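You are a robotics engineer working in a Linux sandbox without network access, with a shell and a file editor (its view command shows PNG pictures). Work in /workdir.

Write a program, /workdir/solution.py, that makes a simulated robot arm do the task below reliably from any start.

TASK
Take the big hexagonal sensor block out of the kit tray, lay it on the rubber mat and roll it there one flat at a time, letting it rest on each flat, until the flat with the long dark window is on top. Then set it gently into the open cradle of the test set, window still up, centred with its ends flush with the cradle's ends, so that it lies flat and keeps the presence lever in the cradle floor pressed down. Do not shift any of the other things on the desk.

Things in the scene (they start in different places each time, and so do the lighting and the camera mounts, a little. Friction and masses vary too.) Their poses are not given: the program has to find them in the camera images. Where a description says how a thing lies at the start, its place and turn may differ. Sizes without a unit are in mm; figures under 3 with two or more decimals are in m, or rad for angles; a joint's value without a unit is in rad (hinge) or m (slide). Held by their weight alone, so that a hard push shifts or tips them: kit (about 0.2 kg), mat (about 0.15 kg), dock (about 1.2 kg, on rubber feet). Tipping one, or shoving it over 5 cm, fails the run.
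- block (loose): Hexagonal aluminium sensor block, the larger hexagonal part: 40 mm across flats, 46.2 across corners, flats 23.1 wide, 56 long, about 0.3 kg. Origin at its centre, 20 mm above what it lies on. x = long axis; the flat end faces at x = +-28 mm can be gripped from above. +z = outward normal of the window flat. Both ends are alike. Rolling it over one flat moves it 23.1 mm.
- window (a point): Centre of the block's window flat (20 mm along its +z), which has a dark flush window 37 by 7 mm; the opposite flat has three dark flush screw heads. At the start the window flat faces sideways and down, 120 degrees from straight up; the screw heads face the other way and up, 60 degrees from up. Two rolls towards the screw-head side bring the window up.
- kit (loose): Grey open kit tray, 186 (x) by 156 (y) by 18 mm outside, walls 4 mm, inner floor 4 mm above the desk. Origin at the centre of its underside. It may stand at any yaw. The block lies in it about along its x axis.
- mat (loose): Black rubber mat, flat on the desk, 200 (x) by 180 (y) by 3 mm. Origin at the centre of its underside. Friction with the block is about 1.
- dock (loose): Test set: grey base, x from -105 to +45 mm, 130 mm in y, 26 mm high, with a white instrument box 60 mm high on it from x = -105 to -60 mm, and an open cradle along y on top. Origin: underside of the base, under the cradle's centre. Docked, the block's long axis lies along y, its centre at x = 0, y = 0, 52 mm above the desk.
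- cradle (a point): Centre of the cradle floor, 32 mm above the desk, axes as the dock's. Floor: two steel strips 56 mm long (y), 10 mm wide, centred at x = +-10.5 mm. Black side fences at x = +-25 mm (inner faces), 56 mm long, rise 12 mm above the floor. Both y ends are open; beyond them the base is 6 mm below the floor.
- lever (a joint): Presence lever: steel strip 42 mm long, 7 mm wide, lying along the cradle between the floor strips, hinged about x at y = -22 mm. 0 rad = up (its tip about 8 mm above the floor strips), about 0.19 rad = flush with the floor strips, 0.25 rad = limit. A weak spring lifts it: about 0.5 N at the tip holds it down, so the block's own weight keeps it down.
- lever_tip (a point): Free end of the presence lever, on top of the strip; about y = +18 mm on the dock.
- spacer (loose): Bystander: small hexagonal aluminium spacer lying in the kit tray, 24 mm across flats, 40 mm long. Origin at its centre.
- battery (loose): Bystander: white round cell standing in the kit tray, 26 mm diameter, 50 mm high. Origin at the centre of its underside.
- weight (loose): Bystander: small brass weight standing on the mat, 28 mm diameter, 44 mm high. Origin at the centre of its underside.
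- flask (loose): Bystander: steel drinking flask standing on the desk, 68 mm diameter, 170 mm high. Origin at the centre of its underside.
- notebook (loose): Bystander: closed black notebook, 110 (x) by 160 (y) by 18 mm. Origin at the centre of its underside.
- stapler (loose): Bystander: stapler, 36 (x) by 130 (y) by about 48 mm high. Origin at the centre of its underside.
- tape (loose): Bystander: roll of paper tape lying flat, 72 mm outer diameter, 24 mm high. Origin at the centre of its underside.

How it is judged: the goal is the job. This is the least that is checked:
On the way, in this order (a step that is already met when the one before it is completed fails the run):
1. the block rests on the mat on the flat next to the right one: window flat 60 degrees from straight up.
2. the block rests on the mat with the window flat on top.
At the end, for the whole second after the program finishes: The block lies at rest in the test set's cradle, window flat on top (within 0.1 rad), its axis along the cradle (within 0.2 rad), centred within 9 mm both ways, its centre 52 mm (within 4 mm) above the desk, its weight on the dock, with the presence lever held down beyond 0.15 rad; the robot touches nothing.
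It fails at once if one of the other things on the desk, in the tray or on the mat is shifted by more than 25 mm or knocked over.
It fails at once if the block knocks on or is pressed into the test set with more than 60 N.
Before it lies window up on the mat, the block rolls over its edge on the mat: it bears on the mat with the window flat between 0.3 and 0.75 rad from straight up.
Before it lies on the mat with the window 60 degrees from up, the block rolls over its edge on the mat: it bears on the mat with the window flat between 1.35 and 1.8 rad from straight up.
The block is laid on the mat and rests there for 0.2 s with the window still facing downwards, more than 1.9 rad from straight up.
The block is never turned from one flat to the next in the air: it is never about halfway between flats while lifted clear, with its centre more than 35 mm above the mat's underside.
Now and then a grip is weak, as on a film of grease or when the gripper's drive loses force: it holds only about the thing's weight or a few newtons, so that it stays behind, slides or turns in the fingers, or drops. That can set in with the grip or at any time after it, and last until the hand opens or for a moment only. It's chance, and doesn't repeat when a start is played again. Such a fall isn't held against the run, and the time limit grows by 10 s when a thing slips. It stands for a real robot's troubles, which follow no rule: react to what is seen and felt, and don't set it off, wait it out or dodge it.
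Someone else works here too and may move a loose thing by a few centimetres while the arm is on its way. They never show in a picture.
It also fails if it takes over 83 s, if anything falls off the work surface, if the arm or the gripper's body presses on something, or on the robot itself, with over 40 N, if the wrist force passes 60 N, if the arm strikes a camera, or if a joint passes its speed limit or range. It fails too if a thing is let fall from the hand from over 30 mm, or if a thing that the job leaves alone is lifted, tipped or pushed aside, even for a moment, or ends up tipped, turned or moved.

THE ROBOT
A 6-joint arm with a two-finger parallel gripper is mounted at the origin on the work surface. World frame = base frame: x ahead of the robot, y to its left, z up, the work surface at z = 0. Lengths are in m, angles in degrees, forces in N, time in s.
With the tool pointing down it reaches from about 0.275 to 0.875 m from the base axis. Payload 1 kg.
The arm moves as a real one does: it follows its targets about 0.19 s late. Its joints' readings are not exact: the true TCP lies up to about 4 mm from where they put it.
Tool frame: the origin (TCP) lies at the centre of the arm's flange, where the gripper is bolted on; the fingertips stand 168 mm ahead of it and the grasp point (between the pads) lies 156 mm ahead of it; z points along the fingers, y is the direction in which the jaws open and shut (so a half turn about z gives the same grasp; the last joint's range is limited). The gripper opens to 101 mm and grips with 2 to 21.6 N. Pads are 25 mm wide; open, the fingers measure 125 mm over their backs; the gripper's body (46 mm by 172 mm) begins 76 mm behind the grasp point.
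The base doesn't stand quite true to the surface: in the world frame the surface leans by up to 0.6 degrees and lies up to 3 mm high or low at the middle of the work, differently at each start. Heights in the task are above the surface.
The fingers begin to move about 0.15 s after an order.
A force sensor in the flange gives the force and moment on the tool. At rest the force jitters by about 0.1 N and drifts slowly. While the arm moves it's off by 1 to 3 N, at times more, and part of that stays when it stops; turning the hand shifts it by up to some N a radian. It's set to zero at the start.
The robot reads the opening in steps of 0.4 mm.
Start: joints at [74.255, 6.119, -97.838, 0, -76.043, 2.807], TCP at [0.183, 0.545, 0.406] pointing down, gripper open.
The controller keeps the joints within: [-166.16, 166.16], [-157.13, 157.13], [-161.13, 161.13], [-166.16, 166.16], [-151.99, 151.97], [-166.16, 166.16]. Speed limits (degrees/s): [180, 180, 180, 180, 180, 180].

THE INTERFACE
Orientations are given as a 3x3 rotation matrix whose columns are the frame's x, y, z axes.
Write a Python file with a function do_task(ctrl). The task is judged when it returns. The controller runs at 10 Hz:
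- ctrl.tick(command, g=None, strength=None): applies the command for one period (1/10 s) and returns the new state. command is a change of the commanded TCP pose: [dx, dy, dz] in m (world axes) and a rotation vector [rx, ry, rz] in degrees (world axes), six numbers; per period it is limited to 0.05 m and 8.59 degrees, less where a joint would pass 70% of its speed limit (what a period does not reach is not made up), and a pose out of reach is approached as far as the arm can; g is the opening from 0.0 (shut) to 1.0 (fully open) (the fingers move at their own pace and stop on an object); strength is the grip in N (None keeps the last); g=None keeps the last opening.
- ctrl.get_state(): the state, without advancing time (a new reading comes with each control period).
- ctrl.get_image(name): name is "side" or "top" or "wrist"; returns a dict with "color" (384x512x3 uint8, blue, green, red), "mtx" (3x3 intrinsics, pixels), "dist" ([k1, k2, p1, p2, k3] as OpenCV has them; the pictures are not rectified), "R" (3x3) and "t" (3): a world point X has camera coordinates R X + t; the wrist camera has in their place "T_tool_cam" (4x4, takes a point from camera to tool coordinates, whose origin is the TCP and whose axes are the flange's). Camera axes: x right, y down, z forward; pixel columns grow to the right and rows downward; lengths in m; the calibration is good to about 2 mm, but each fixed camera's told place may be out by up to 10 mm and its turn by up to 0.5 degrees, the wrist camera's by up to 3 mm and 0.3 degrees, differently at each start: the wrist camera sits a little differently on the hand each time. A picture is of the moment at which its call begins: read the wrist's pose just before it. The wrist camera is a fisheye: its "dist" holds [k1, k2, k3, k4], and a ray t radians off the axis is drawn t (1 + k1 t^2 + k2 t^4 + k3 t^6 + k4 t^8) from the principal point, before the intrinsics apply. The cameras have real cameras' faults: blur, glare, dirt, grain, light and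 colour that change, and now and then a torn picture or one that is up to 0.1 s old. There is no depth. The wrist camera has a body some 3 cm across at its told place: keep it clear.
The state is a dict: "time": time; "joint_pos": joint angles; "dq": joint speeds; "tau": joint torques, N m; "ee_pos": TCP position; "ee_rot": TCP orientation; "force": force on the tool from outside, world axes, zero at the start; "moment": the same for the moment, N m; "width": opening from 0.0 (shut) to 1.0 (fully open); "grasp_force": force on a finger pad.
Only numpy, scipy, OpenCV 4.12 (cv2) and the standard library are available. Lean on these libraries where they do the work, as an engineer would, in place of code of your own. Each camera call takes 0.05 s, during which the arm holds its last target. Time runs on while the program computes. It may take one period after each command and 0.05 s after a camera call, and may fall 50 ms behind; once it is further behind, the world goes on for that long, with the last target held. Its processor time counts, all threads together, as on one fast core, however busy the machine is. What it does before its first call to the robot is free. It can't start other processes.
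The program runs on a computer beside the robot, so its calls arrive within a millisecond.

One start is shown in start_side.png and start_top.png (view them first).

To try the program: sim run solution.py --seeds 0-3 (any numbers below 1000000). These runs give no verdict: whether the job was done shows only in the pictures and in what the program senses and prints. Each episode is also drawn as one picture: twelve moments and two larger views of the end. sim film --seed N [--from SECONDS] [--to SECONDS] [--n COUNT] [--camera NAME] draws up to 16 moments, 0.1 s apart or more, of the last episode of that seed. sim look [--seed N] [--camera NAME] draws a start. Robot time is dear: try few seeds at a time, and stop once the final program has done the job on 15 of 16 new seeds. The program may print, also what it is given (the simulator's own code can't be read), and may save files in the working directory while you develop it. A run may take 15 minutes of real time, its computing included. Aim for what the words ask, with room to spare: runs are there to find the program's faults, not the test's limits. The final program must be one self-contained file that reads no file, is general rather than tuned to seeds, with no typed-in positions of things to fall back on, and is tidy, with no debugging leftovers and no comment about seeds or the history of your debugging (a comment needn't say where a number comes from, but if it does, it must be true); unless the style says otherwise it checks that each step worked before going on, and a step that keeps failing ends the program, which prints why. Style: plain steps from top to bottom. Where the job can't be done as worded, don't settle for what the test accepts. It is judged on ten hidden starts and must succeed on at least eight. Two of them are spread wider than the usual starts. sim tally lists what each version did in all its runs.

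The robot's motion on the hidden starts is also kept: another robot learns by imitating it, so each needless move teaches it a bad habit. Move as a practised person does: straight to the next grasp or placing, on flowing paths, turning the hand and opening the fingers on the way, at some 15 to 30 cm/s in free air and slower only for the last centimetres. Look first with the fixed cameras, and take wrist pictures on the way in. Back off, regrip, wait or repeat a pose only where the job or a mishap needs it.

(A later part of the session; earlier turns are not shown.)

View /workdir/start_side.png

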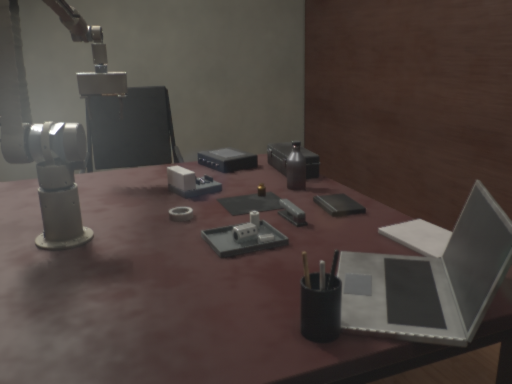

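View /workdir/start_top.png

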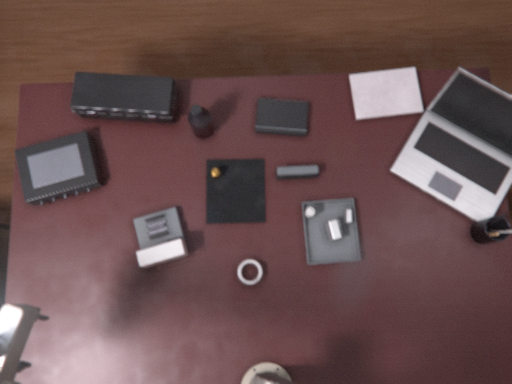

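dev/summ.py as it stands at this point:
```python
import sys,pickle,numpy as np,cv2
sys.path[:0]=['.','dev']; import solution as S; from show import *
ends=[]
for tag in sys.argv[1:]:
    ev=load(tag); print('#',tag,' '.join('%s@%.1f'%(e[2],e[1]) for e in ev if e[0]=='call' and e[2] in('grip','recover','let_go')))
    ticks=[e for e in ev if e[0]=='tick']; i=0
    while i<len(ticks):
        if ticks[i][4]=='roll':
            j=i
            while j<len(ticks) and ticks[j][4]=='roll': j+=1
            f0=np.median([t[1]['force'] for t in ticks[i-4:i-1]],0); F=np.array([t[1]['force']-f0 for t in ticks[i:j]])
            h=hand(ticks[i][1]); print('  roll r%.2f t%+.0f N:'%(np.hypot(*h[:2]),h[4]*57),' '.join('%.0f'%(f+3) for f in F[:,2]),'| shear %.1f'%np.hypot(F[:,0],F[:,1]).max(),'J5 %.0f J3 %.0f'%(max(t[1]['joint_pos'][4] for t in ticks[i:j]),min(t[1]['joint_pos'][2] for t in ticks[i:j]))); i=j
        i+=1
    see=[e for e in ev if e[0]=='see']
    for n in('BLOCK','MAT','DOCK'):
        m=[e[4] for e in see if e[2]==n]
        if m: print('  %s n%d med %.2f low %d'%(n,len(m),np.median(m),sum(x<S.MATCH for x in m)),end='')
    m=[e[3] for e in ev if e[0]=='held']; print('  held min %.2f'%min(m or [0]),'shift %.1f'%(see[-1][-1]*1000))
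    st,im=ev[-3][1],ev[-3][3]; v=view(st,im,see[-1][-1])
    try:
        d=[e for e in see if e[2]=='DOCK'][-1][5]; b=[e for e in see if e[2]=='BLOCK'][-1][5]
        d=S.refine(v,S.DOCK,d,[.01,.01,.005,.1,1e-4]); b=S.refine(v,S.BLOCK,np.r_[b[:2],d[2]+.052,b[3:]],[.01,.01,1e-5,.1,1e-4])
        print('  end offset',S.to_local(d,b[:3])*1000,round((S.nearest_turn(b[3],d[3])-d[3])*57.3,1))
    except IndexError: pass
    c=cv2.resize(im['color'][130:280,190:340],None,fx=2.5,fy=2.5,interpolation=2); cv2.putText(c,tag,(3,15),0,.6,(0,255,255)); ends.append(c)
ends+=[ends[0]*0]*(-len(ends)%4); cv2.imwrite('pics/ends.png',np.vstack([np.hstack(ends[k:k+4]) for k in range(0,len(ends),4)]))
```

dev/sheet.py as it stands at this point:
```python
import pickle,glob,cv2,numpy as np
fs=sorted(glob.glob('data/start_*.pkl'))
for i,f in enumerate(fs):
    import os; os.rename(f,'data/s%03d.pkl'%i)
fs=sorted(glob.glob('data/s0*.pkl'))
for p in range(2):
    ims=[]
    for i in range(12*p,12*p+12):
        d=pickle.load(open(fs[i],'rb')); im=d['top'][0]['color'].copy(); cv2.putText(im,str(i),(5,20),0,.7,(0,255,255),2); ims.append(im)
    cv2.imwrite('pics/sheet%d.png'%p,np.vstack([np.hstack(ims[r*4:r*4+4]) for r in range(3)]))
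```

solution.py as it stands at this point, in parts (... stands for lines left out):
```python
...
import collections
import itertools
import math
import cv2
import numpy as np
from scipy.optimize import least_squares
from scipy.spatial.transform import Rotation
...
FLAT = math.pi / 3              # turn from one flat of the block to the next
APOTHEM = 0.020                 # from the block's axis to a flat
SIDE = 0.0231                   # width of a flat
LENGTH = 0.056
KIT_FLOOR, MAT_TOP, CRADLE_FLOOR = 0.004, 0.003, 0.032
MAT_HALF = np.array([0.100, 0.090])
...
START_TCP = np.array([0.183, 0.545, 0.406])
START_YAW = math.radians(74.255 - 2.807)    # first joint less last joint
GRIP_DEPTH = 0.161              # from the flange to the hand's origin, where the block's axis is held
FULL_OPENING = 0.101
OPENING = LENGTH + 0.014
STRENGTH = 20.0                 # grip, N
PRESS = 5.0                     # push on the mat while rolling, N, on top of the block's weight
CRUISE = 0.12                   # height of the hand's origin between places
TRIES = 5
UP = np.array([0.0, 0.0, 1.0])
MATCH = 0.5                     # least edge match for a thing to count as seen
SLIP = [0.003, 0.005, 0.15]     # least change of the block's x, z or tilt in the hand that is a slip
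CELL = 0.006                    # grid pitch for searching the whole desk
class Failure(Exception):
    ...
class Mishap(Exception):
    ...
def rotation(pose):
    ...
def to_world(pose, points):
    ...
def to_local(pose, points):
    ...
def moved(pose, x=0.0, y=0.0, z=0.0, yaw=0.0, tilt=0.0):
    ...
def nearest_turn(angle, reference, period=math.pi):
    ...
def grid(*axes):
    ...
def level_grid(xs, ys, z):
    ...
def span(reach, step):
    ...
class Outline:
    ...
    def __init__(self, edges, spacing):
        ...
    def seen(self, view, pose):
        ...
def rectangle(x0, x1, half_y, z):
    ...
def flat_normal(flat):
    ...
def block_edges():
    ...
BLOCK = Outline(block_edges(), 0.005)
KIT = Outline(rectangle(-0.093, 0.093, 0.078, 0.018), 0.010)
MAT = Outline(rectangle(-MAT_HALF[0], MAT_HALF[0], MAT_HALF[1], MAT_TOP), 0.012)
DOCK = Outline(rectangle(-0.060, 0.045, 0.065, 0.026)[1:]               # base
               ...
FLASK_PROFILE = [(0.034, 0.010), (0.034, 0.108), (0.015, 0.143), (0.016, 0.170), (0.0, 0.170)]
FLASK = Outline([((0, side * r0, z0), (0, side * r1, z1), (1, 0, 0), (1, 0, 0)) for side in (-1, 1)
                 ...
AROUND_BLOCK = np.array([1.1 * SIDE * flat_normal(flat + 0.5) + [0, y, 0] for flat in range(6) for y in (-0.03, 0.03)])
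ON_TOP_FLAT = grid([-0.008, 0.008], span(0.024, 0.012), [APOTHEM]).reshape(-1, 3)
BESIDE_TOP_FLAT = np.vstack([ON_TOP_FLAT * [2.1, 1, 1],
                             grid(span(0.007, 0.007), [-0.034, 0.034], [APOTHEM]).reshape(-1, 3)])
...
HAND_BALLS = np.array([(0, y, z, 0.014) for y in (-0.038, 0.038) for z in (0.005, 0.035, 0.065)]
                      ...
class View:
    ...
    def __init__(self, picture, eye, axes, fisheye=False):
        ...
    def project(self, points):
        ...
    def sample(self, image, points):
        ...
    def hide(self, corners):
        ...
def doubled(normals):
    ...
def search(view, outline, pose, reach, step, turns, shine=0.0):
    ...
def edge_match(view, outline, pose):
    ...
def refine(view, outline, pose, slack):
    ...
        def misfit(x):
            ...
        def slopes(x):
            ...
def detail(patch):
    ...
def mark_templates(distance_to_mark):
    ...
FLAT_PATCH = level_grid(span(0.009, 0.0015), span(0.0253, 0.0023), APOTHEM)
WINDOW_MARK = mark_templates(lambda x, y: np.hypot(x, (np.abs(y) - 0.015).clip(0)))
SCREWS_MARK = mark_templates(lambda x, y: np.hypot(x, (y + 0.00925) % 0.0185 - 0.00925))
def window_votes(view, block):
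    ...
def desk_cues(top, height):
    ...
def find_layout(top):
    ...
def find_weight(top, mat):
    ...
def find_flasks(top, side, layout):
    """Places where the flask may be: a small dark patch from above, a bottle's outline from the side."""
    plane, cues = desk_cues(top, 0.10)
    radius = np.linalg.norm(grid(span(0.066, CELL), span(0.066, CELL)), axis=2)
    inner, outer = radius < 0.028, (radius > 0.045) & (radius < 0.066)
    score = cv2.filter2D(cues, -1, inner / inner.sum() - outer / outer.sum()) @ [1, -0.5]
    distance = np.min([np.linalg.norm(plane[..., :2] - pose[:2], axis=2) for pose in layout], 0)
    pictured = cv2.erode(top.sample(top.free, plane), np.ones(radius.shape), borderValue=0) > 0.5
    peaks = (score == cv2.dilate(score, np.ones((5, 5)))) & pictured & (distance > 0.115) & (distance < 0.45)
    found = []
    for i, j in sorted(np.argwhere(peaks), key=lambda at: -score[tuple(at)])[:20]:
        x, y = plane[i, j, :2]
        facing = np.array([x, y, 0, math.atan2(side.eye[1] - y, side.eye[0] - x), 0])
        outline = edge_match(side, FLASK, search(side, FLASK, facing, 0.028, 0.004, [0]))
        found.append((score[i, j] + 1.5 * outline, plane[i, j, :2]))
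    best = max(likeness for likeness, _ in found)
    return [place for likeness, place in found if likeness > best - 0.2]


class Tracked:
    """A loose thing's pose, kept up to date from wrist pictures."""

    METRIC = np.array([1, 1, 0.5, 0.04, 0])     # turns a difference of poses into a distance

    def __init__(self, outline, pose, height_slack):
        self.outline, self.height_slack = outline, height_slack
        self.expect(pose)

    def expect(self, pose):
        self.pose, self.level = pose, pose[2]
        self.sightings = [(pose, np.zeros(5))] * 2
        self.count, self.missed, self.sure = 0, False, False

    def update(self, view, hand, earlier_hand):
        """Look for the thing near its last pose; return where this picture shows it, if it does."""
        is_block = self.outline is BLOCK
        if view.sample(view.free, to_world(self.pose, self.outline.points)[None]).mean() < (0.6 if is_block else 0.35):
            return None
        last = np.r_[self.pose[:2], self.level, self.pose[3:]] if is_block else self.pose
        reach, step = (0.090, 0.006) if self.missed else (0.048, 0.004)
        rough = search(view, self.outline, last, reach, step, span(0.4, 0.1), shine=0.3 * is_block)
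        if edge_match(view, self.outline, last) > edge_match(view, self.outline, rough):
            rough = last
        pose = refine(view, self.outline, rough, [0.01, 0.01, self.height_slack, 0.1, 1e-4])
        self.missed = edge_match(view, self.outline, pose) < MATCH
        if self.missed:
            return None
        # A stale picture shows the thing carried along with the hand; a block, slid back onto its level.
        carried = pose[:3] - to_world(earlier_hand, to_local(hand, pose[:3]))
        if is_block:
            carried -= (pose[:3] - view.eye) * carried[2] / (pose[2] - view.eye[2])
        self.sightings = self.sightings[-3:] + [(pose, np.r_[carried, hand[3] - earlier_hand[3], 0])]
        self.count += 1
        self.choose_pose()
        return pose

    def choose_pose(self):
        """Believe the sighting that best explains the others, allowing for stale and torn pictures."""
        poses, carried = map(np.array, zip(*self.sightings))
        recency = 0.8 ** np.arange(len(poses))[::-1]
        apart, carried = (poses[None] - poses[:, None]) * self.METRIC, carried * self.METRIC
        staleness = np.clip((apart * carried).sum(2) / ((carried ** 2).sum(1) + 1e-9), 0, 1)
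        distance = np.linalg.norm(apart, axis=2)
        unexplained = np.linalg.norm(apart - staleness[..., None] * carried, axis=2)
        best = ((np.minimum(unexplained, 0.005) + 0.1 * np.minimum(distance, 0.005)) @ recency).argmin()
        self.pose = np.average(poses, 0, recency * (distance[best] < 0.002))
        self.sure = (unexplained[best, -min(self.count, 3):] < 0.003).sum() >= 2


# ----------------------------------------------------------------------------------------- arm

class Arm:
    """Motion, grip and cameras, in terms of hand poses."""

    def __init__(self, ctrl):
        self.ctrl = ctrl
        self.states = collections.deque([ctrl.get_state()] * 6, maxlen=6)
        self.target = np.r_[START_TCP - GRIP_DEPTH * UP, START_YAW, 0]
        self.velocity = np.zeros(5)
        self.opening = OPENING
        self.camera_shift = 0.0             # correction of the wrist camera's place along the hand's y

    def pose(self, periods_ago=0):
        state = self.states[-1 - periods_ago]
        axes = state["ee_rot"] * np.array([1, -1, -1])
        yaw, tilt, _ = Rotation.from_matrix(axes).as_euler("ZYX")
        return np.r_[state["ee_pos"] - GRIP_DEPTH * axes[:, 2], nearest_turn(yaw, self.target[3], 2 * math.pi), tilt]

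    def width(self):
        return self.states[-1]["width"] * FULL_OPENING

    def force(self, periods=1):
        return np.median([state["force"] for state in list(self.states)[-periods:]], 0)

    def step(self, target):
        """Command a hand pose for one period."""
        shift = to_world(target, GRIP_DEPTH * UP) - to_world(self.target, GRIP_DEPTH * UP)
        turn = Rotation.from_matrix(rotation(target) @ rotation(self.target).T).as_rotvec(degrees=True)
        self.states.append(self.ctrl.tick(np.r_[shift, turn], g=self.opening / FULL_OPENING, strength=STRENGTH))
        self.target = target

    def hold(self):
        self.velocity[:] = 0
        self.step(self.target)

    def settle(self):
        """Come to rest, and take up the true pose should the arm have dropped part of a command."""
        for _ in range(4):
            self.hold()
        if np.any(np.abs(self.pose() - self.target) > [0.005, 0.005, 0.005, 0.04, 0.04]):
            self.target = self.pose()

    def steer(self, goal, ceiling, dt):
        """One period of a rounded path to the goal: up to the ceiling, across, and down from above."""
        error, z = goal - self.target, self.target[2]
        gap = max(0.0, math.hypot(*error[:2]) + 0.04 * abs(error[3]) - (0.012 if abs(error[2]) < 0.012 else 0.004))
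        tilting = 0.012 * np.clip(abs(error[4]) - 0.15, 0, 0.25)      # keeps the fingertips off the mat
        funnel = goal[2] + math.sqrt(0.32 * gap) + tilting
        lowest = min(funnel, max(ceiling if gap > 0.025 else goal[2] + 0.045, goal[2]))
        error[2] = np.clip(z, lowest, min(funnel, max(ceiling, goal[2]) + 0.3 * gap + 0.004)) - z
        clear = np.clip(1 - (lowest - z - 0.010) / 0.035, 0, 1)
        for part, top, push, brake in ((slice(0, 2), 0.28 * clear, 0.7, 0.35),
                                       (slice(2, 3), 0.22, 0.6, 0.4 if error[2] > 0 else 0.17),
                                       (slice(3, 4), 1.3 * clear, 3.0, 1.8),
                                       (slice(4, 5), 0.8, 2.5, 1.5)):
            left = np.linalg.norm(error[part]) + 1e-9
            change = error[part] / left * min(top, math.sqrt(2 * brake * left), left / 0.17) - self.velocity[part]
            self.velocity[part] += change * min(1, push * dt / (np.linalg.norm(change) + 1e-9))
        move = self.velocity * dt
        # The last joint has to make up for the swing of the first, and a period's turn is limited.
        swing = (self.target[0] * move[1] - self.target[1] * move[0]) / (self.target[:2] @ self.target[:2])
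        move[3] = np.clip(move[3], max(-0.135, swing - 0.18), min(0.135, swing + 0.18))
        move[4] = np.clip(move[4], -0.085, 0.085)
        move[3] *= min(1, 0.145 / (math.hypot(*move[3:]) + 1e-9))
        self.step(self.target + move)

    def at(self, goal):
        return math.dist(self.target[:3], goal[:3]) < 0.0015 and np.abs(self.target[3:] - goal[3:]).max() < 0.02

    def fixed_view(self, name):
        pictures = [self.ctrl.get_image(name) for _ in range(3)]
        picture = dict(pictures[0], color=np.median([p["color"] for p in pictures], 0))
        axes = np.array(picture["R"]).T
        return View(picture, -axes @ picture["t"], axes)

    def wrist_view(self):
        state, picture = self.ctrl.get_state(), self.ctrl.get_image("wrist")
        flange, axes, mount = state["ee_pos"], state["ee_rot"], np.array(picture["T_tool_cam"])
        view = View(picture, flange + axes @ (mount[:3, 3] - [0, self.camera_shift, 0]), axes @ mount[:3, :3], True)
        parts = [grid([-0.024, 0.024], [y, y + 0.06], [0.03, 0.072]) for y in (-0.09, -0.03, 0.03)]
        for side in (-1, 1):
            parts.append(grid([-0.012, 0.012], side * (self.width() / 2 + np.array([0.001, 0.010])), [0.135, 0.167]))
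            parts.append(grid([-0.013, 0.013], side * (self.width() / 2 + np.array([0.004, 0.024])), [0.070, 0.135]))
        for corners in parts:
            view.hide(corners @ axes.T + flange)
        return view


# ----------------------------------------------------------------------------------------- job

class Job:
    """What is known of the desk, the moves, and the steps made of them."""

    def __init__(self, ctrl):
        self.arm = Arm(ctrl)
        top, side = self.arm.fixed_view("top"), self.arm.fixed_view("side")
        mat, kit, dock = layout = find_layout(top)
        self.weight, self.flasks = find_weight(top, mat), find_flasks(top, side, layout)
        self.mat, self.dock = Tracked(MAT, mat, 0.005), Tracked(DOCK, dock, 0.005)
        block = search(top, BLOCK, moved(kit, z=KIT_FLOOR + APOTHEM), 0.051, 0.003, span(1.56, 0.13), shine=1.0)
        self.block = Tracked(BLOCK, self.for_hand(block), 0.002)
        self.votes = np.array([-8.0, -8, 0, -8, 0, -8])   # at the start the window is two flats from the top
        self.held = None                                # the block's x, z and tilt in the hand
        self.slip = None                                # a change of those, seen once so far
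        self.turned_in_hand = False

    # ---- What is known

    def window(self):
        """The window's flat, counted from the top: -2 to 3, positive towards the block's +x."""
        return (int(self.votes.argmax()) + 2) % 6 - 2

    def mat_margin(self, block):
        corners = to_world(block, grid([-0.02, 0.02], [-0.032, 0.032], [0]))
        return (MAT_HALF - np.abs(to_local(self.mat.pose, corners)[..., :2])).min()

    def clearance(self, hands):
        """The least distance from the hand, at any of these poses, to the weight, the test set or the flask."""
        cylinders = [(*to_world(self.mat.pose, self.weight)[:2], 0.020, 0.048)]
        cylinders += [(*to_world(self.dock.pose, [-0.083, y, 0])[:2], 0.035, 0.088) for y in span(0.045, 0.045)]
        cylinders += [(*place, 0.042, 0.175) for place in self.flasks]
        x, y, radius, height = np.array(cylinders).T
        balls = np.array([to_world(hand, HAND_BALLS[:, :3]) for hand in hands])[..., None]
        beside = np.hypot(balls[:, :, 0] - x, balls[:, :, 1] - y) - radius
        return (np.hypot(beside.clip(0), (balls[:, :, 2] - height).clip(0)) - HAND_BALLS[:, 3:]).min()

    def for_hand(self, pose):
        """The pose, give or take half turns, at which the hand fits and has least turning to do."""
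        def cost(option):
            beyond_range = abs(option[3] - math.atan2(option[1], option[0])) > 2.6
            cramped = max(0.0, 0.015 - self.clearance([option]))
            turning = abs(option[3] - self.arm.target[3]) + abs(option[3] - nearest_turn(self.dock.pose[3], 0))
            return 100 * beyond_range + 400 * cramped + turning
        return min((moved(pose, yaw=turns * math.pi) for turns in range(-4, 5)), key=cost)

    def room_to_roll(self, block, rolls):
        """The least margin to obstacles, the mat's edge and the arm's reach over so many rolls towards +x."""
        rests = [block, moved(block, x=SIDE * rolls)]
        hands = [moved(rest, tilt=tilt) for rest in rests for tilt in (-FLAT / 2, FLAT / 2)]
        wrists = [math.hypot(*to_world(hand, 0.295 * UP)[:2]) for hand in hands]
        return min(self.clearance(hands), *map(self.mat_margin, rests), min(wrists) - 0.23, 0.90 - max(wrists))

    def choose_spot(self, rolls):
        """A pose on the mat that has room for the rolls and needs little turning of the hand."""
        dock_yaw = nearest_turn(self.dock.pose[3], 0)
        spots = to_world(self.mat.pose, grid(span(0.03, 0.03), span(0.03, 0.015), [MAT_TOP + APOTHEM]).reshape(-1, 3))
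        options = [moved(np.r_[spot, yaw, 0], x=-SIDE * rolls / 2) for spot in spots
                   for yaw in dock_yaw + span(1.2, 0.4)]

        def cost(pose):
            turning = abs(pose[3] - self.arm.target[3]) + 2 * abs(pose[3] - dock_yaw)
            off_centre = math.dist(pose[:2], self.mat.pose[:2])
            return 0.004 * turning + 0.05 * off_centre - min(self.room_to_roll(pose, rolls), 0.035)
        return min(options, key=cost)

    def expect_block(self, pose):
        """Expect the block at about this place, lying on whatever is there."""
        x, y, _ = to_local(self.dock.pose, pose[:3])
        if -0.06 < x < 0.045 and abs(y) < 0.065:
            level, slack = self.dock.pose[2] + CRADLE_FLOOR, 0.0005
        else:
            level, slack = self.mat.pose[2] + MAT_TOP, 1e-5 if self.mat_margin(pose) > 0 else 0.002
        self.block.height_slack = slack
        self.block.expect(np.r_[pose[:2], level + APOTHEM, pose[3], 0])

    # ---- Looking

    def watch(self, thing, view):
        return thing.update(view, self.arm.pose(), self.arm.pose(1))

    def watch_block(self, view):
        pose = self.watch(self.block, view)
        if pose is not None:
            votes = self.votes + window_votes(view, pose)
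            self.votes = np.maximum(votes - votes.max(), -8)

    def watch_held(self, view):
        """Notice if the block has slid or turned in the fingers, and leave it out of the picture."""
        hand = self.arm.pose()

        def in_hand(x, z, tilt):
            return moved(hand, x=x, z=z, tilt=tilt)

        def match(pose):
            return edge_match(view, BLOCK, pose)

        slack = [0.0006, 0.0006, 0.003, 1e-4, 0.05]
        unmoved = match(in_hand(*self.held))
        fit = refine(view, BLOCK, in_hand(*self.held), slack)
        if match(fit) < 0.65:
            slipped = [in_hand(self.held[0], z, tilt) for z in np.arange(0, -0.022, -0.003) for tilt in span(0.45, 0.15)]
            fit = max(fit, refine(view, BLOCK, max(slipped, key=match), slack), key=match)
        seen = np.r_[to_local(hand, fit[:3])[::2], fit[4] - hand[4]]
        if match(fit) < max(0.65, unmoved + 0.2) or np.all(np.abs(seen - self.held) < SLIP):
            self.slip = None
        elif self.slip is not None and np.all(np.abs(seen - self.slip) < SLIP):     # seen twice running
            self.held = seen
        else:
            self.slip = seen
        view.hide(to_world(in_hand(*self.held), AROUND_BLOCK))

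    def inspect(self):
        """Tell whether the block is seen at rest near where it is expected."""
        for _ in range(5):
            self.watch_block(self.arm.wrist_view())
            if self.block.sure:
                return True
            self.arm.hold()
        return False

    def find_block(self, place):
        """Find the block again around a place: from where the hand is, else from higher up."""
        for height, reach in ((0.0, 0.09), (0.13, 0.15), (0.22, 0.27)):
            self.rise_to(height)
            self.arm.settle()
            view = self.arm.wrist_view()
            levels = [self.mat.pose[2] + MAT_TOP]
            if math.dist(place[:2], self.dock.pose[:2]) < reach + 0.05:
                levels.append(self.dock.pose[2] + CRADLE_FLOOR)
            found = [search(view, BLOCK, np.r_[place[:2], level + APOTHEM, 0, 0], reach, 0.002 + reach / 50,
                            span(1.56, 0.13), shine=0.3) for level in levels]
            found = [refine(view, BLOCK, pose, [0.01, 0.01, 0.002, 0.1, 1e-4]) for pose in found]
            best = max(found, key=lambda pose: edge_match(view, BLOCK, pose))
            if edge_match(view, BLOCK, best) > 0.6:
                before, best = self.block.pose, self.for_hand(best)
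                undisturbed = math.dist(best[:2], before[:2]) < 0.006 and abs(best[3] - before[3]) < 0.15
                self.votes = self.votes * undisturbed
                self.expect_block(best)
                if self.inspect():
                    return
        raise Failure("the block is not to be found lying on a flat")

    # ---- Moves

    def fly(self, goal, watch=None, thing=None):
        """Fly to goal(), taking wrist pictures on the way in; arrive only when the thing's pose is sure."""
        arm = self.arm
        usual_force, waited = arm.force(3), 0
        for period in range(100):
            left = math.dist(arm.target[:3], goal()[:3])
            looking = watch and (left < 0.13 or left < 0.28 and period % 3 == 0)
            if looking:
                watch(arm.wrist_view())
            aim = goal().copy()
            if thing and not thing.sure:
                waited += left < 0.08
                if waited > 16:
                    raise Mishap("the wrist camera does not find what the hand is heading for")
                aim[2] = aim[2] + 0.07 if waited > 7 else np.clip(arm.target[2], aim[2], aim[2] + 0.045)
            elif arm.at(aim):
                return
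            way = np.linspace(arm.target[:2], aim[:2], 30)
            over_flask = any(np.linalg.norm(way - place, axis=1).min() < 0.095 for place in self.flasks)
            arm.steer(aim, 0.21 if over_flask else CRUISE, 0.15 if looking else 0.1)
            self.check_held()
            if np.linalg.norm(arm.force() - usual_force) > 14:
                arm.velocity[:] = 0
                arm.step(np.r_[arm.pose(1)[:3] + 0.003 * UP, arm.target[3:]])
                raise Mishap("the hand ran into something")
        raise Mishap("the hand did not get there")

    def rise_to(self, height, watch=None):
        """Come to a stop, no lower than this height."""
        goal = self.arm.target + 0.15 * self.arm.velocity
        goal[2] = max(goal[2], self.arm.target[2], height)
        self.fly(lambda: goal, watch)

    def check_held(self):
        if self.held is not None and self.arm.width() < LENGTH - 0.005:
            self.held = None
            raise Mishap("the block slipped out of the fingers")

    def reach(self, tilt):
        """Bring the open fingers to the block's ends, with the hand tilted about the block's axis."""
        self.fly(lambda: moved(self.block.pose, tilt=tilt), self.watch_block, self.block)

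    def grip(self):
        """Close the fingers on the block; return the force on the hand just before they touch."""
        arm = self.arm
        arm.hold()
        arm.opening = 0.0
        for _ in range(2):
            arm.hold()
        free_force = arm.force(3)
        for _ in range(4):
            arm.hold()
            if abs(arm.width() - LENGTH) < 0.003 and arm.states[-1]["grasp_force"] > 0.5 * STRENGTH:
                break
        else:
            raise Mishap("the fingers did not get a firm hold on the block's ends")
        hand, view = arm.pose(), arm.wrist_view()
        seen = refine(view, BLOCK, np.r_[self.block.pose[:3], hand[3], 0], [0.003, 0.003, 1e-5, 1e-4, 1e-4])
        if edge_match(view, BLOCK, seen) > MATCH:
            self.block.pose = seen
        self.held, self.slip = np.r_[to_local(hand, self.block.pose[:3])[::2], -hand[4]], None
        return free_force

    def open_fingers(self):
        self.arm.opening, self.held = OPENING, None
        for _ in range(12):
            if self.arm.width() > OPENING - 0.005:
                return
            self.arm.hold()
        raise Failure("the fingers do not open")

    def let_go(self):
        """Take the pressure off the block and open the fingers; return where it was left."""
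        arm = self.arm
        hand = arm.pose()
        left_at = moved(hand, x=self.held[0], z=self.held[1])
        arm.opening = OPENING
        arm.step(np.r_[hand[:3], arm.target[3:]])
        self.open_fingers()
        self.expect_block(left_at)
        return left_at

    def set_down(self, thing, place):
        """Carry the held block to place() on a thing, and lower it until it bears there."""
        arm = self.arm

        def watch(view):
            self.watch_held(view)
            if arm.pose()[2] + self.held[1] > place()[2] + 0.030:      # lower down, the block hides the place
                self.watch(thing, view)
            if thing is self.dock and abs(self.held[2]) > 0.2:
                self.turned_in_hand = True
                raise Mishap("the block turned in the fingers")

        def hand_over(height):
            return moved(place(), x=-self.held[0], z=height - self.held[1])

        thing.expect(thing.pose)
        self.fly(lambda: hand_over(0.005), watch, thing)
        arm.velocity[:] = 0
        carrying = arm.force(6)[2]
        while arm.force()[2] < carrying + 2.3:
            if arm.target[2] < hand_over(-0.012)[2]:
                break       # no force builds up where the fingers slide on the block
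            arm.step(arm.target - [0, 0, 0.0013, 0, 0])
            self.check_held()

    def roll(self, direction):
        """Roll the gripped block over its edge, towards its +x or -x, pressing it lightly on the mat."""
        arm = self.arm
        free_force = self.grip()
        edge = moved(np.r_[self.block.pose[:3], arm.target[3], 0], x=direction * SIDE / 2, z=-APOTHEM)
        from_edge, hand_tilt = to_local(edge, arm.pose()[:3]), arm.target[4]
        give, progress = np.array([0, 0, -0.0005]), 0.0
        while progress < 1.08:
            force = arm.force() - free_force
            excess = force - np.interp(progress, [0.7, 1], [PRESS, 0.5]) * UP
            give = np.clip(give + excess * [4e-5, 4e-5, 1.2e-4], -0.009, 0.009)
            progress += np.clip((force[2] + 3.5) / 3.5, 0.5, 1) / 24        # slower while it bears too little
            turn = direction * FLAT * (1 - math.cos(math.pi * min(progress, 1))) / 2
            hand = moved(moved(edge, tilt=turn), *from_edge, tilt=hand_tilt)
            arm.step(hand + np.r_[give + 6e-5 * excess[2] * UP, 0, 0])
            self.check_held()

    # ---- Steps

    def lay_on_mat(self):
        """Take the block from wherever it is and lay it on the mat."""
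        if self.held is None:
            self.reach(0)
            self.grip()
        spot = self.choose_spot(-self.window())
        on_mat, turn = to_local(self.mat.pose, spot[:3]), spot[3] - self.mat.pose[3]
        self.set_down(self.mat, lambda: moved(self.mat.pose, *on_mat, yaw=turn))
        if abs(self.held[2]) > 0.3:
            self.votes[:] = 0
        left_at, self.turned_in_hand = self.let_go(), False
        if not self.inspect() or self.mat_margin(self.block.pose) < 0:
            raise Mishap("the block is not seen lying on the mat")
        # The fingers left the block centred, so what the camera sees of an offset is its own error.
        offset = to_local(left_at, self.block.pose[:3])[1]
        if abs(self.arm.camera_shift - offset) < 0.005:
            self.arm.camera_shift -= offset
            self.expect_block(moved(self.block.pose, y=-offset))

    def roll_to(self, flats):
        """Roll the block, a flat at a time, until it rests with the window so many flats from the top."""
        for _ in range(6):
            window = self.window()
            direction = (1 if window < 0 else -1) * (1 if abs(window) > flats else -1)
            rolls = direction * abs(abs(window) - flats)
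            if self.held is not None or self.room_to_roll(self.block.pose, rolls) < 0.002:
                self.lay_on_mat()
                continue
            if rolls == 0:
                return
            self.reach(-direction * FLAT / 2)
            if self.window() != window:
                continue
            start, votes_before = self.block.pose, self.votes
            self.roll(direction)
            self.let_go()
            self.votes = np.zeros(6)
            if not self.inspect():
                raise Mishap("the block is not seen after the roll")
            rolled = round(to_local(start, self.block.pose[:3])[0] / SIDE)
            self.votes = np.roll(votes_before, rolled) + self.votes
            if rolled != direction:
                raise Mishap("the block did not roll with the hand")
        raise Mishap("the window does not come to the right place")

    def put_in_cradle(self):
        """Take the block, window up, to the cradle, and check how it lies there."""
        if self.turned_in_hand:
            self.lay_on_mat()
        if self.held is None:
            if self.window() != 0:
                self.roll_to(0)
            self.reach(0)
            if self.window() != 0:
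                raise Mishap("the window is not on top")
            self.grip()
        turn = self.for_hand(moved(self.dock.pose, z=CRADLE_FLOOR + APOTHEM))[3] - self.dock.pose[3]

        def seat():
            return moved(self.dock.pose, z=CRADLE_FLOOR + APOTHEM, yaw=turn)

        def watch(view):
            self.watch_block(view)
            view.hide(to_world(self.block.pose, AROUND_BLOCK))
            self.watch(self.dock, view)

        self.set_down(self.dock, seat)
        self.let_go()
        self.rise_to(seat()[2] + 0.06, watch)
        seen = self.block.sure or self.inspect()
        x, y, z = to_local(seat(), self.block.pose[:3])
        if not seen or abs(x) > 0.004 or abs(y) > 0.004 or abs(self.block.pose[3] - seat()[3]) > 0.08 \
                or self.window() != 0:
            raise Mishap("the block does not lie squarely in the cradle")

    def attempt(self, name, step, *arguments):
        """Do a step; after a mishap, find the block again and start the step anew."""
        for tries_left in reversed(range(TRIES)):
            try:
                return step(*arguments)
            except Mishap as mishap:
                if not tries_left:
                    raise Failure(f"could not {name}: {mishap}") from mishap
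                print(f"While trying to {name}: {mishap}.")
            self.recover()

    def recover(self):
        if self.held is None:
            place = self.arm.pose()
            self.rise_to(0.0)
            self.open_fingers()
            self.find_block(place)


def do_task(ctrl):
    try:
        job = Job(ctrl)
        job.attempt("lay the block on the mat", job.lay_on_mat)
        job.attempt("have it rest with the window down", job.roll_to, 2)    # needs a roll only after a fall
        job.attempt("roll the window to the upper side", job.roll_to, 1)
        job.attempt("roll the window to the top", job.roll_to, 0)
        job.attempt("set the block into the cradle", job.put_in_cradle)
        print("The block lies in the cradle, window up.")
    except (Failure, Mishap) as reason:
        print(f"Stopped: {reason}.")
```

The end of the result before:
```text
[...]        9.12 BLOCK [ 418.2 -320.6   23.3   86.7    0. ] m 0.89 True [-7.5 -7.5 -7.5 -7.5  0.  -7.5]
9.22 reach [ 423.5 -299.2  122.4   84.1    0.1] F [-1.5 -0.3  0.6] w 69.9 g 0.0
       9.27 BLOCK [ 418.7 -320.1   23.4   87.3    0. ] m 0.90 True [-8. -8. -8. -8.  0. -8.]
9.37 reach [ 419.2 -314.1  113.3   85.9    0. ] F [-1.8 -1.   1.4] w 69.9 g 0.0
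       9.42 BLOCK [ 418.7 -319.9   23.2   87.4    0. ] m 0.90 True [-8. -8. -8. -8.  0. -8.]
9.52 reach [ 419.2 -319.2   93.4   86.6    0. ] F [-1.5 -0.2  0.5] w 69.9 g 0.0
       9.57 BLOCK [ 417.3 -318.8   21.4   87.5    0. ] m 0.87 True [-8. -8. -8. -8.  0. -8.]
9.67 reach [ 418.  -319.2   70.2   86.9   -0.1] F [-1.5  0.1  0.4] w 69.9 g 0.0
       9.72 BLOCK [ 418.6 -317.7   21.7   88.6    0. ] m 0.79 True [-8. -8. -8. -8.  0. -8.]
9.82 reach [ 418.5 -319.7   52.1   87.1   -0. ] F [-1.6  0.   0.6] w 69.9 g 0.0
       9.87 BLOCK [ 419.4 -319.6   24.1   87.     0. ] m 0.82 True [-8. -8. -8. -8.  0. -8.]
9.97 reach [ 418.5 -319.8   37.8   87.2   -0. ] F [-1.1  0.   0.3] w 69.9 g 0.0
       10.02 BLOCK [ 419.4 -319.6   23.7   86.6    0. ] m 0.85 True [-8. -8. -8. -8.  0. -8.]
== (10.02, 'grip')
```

```bash
cd /workdir; python3 - <<'E'
s=open('solution.py').read()
def R(a,b):
    global s
    assert s.count(a)==1,(s.count(a),a); s=s.replace(a,b)
a=s.index('    def roll(self'); b=s.index('    # ---- Steps')
s=s[:a]+'''    def roll(self, direction):
        """Grip the block and roll it over its edge, towards its +x or -x, pressing it lightly on the mat."""
        arm = self.arm
        free_force = self.grip()
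        edge = moved(np.r_[self.block.pose[:3], arm.target[3], 0], x=direction * SIDE / 2, z=-APOTHEM)
        from_edge, first_tilt = to_local(edge, arm.pose()[:3]), arm.target[4]

        def on_arc(turn):
            return moved(moved(edge, tilt=turn), *from_edge, tilt=first_tilt)

        give, progress = np.array([0, 0, -0.0005]), 0.0
        while progress < 1.08:
            force = arm.force() - free_force
            excess = force - np.interp(progress, [0.7, 1], [PRESS, 0.5]) * UP
            give = np.clip(give + excess * [4e-5, 4e-5, 1.2e-4], -0.009, 0.009)
            progress += np.clip((force[2] + 3.5) / 3.5, 0.5, 1) / 24        # slower while it bears too little
            turn = direction * FLAT * (1 - math.cos(math.pi * min(progress, 1))) / 2
            arm.step(on_arc(turn) + np.r_[give + 6e-5 * excess[2] * UP, 0, 0])
            self.check_held()
            if arm.pose()[2] < on_arc(arm.pose()[4] - first_tilt)[2] - 0.0055:
                return      # the fingers are sliding down the block's ends

'''+s[b:]
a=s.index('    def attempt(self'); b=s.index('def do_task')
s=s[:a]+'''    def attempt(self, name, step, *arguments):
        """Do a step; after a mishap, find the block again if need be and start the step anew."""
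        for tries in range(TRIES):
            try:
                if tries and self.held is None and not self.block.sure:
                    self.find_block()
                return step(*arguments)
            except Mishap as mishap:
                print(f"While trying to {name}: {mishap}.")
        raise Failure(f"could not {name} in {TRIES} tries")


'''+s[b:]
R("except (Failure, Mishap) as reason","except Failure as reason")
R('''    def find_block(self, place):
        """Find the block again around a place: from where the hand is, else from higher up."""
        for height, reach in ((0.0, 0.09), (0.13, 0.15), (0.22, 0.27)):
            self.rise_to(height)
            self.arm.settle()
''','''    def find_block(self):
        """Stop, open the fingers, and look for the block nearby: from where the hand is, else from higher up."""
        place = self.arm.pose(3)
        self.arm.opening = OPENING
        for height, reach in ((0.0, 0.09), (0.13, 0.15), (0.22, 0.27)):
            self.rise_to(height)
            self.arm.settle()
            self.open_fingers()
''')
R('''            elif arm.at(aim):
                return
''','''            elif arm.at(aim):
                arm.velocity[:] = 0
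                return arm.step(aim)
''')
R('''        arm.hold()
        arm.opening = 0.0
''','''        arm.opening, self.block.sure = 0.0, False
''')
R('''        arm.velocity[:] = 0
        carrying''','''        carrying''')
R("hand_over(-0.012)","hand_over(-0.010)")
R('''                arm.velocity[:] = 0
                arm.step(np.r_[arm.pose(1)[:3] + 0.003 * UP, arm.target[3:]])
''','''                arm.velocity[:], self.block.sure = 0, False
                arm.step(np.r_[arm.pose(1)[:3] + 0.01 * UP, arm.target[3:]])
''')
R('''        self.step(self.target + move)
''','''        target = self.target + move
        target[:2] *= max(1, min(0.32, math.hypot(*goal[:2])) / math.hypot(*target[:2]))    # round the base
        self.step(target)
''')
R('''    def lay_on_mat(self):
        """Take the block from wherever it is and lay it on the mat."""''','''    def lay_on_mat(self, rolls=None):
        """Take the block from wherever it is and lay it on the mat, with room for the rolls to come."""''')
R("self.choose_spot(-self.window())","self.choose_spot(-self.window() if rolls is None else rolls)")
R('''                self.lay_on_mat()
                continue''','''                self.lay_on_mat(rolls)
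                continue''')
open('solution.py','w').write(s)
s=open('dev/summ.py').read().replace("'recover','let_go'","'find_block','let_go'");open('dev/summ.py','w').write(s)
E
cat > dev/plan.py <<'E'
import sys,pickle,numpy as np,time,itertools
sys.path[:0]=['.','dev']; import solution as S
for i in range(60):
    d=pickle.load(open('data/s%03d.pkl'%i,'rb')); it={n:itertools.cycle(d[n]) for n in('top','side')}
    j=S.Job(type('C',(),dict(get_state=lambda s:d['state'],get_image=lambda s,n:next(it[n])))())
    j.arm.target=j.block.pose; t=time.time(); sp=j.choose_spot(2); t=time.time()-t
    dk=j.for_hand(S.moved(j.dock.pose,z=.052))
    print(i,'grasp yaw %4.0f clr %3.0f | spot yaw %4.0f room %3.0f | dock yaw %4.0f clr %3.0f | flasks %d  t %.3f'%(j.block.pose[3]*57.3,j.clearance([j.block.pose])*1e3,sp[3]*57.3,j.room_to_roll(sp,2)*1e3,dk[3]*57.3,j.clearance([dk])*1e3,len(j.flasks),t))
E
python3 dev/plan.py
```

```text
0 grasp yaw   44 clr 331 | spot yaw   -7 room  26 | dock yaw   -7 clr  34 | flasks 1  t 0.034
1 grasp yaw   56 clr 138 | spot yaw   13 room  25 | dock yaw   13 clr  34 | flasks 1  t 0.035
2 grasp yaw  -59 clr 270 | spot yaw  -27 room  28 | dock yaw  -27 clr  34 | flasks 1  t 0.034
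3 grasp yaw  -26 clr 107 | spot yaw    3 room  23 | dock yaw  -20 clr  34 | flasks 1  t 0.034
4 grasp yaw  -68 clr 361 | spot yaw    3 room  23 | dock yaw  -20 clr  34 | flasks 1  t 0.034
5 grasp yaw    8 clr 294 | spot yaw   -4 room  27 | dock yaw  -27 clr  34 | flasks 1  t 0.035
6 grasp yaw  -30 clr 253 | spot yaw  -10 room  17 | dock yaw  -10 clr  34 | flasks 1  t 0.034
7 grasp yaw  -38 clr 256 | spot yaw   -3 room  23 | dock yaw   20 clr  34 | flasks 1  t 0.035
8 grasp yaw   84 clr 274 | spot yaw   69 room  30 | dock yaw   23 clr  34 | flasks 1  t 0.035
9 grasp yaw   17 clr 227 | spot yaw   -7 room  25 | dock yaw   -7 clr  34 | flasks 1  t 0.035
10 grasp yaw   92 clr 244 | spot yaw   66 room  26 | dock yaw   20 clr  34 | flasks 1  t 0.034
11 grasp yaw    9 clr 166 | spot yaw   -3 room  22 | dock yaw   20 clr  34 | flasks 1  t 0.035
12 grasp yaw   62 clr 478 | spot yaw  -23 room  21 | dock yaw  -23 clr  16 | flasks 1  t 0.034
13 grasp yaw    2 clr 272 | spot yaw  -30 room  23 | dock yaw  -30 clr  34 | flasks 1  t 0.034
14 grasp yaw  105 clr 163 | spot yaw   -7 room  21 | dock yaw   -7 clr  34 | flasks 1  t 0.034
15 grasp yaw   69 clr 237 | spot yaw   13 room  23 | dock yaw   13 clr  34 | flasks 1  t 0.035
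16 grasp yaw   -9 clr 138 | spot yaw  -13 room  27 | dock yaw   10 clr  34 | flasks 1  t 0.034
17 grasp yaw   52 clr 193 | spot yaw   52 room  23 | dock yaw    7 clr  34 | flasks 8  t 0.036
18 grasp yaw  -58 clr 321 | spot yaw    3 room  22 | dock yaw    3 clr  34 | flasks 1  t 0.034
19 grasp yaw   85 clr 272 | spot yaw   49 room  19 | dock yaw   27 clr  34 | flasks 1  t 0.035
20 grasp yaw   16 clr 226 | spot yaw    3 room  21 | dock yaw    3 clr  34 | flasks 1  t 0.034
21 grasp yaw  -43 clr 218 | spot yaw  -46 room  22 | dock yaw  -23 clr  34 | flasks 3  t 0.035
22 grasp yaw  -23 clr 265 | spot yaw   -3 room  26 | dock yaw   20 clr  34 | flasks 1  t 0.034
23 grasp yaw   53 clr 231 | spot yaw   -6 room  25 | dock yaw   17 clr  34 | flasks 1  t 0.035
24 grasp yaw   17 clr 248 | spot yaw    6 room  20 | dock yaw  -17 clr  34 | flasks 1  t 0.034
25 grasp yaw  109 clr 133 | spot yaw   10 room  29 | dock yaw   10 clr  34 | flasks 1  t 0.034
26 grasp yaw  106 clr 237 | spot yaw  -20 room  20 | dock yaw  -20 clr  34 | flasks 1  t 0.033
27 grasp yaw   39 clr  88 | spot yaw   -6 room  25 | dock yaw   17 clr  34 | flasks 1  t 0.034
28 grasp yaw  106 clr 106 | spot yaw  -23 room  24 | dock yaw  -23 clr  34 | flasks 1  t 0.033
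29 grasp yaw  107 clr 132 | spot yaw   62 room  34 | dock yaw   -7 clr  34 | flasks 1  t 0.034
30 grasp yaw   -4 clr 111 | spot yaw   27 room  25 | dock yaw   27 clr  34 | flasks 1  t 0.034
31 grasp yaw   -9 clr 354 | spot yaw   13 room  22 | dock yaw   13 clr  34 | flasks 1  t 0.034
32 grasp yaw  -46 clr 274 | spot yaw  -16 room  27 | dock yaw    7 clr  34 | flasks 1  t 0.034
33 grasp yaw   73 clr 165 | spot yaw    6 room  19 | dock yaw  -17 clr  34 | flasks 1  t 0.034
34 grasp yaw   -2 clr 216 | spot yaw    1 room  21 | dock yaw   23 clr  34 | flasks 1  t 0.034
35 grasp yaw  -12 clr 474 | spot yaw   23 room  23 | dock yaw   23 clr  34 | flasks 1  t 0.034
36 grasp yaw   46 clr 337 | spot yaw  -49 room  37 | dock yaw  -27 clr  34 | flasks 1  t 0.034
37 grasp yaw   31 clr 202 | spot yaw   20 room  20 | dock yaw   20 clr  34 | flasks 1  t 0.034
38 grasp yaw  119 clr 146 | spot yaw    0 room  23 | dock yaw    0 clr  34 | flasks 1  t 0.034
39 grasp yaw  -20 clr 305 | spot yaw  -17 room  23 | dock yaw  -17 clr  34 | flasks 1  t 0.034
40 grasp yaw   92 clr 321 | spot yaw   13 room  21 | dock yaw  -10 clr  34 | flasks 1  t 0.034
41 grasp yaw   36 clr 159 | spot yaw    7 room  19 | dock yaw    7 clr  34 | flasks 1  t 0.034
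42 grasp yaw   47 clr 136 | spot yaw   17 room  21 | dock yaw   17 clr  34 | flasks 1  t 0.034
43 grasp yaw   78 clr 106 | spot yaw  -13 room  23 | dock yaw  -13 clr  34 | flasks 1  t 0.034
44 grasp yaw   97 clr 152 | spot yaw   36 room  27 | dock yaw  -10 clr  34 | flasks 1  t 0.035
45 grasp yaw   48 clr 159 | spot yaw    7 room  22 | dock yaw    7 clr  34 | flasks 1  t 0.035
46 grasp yaw   99 clr 168 | spot yaw   17 room  23 | dock yaw   17 clr  34 | flasks 1  t 0.034
47 grasp yaw  125 clr 144 | spot yaw   43 room  35 | dock yaw   20 clr  34 | flasks 1  t 0.035
48 grasp yaw    2 clr 218 | spot yaw    0 room  28 | dock yaw    0 clr  34 | flasks 1  t 0.034
49 grasp yaw   86 clr 226 | spot yaw   72 room  25 | dock yaw   27 clr  34 | flasks 1  t 0.034
50 grasp yaw   57 clr 160 | spot yaw    3 room  21 | dock yaw    3 clr  34 | flasks 1  t 0.034
51 grasp yaw  -28 clr 339 | spot yaw   -9 room  22 | dock yaw   13 clr  34 | flasks 1  t 0.034
52 grasp yaw   75 clr 321 | spot yaw  -27 room  21 | dock yaw  -27 clr  34 | flasks 1  t 0.034
53 grasp yaw   71 clr 270 | spot yaw   10 room  23 | dock yaw   10 clr  34 | flasks 1  t 0.035
54 grasp yaw  -12 clr 257 | spot yaw  -27 room  19 | dock yaw  -27 clr  34 | flasks 1  t 0.035
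55 grasp yaw  -33 clr 290 | spot yaw  -22 room  24 | dock yaw   23 clr  34 | flasks 1  t 0.034
56 grasp yaw   18 clr 126 | spot yaw  -13 room  20 | dock yaw  -13 clr  34 | flasks 1  t 0.034
57 grasp yaw  107 clr 226 | spot yaw   46 room  21 | dock yaw   23 clr  34 | flasks 1  t 0.035
58 grasp yaw  -31 clr 302 | spot yaw  -20 room  17 | dock yaw  -20 clr  34 | flasks 1  t 0.034
59 grasp yaw   72 clr 378 | spot yaw   -7 room  21 | dock yaw   -7 clr  18 | flasks 1  t 0.034
```

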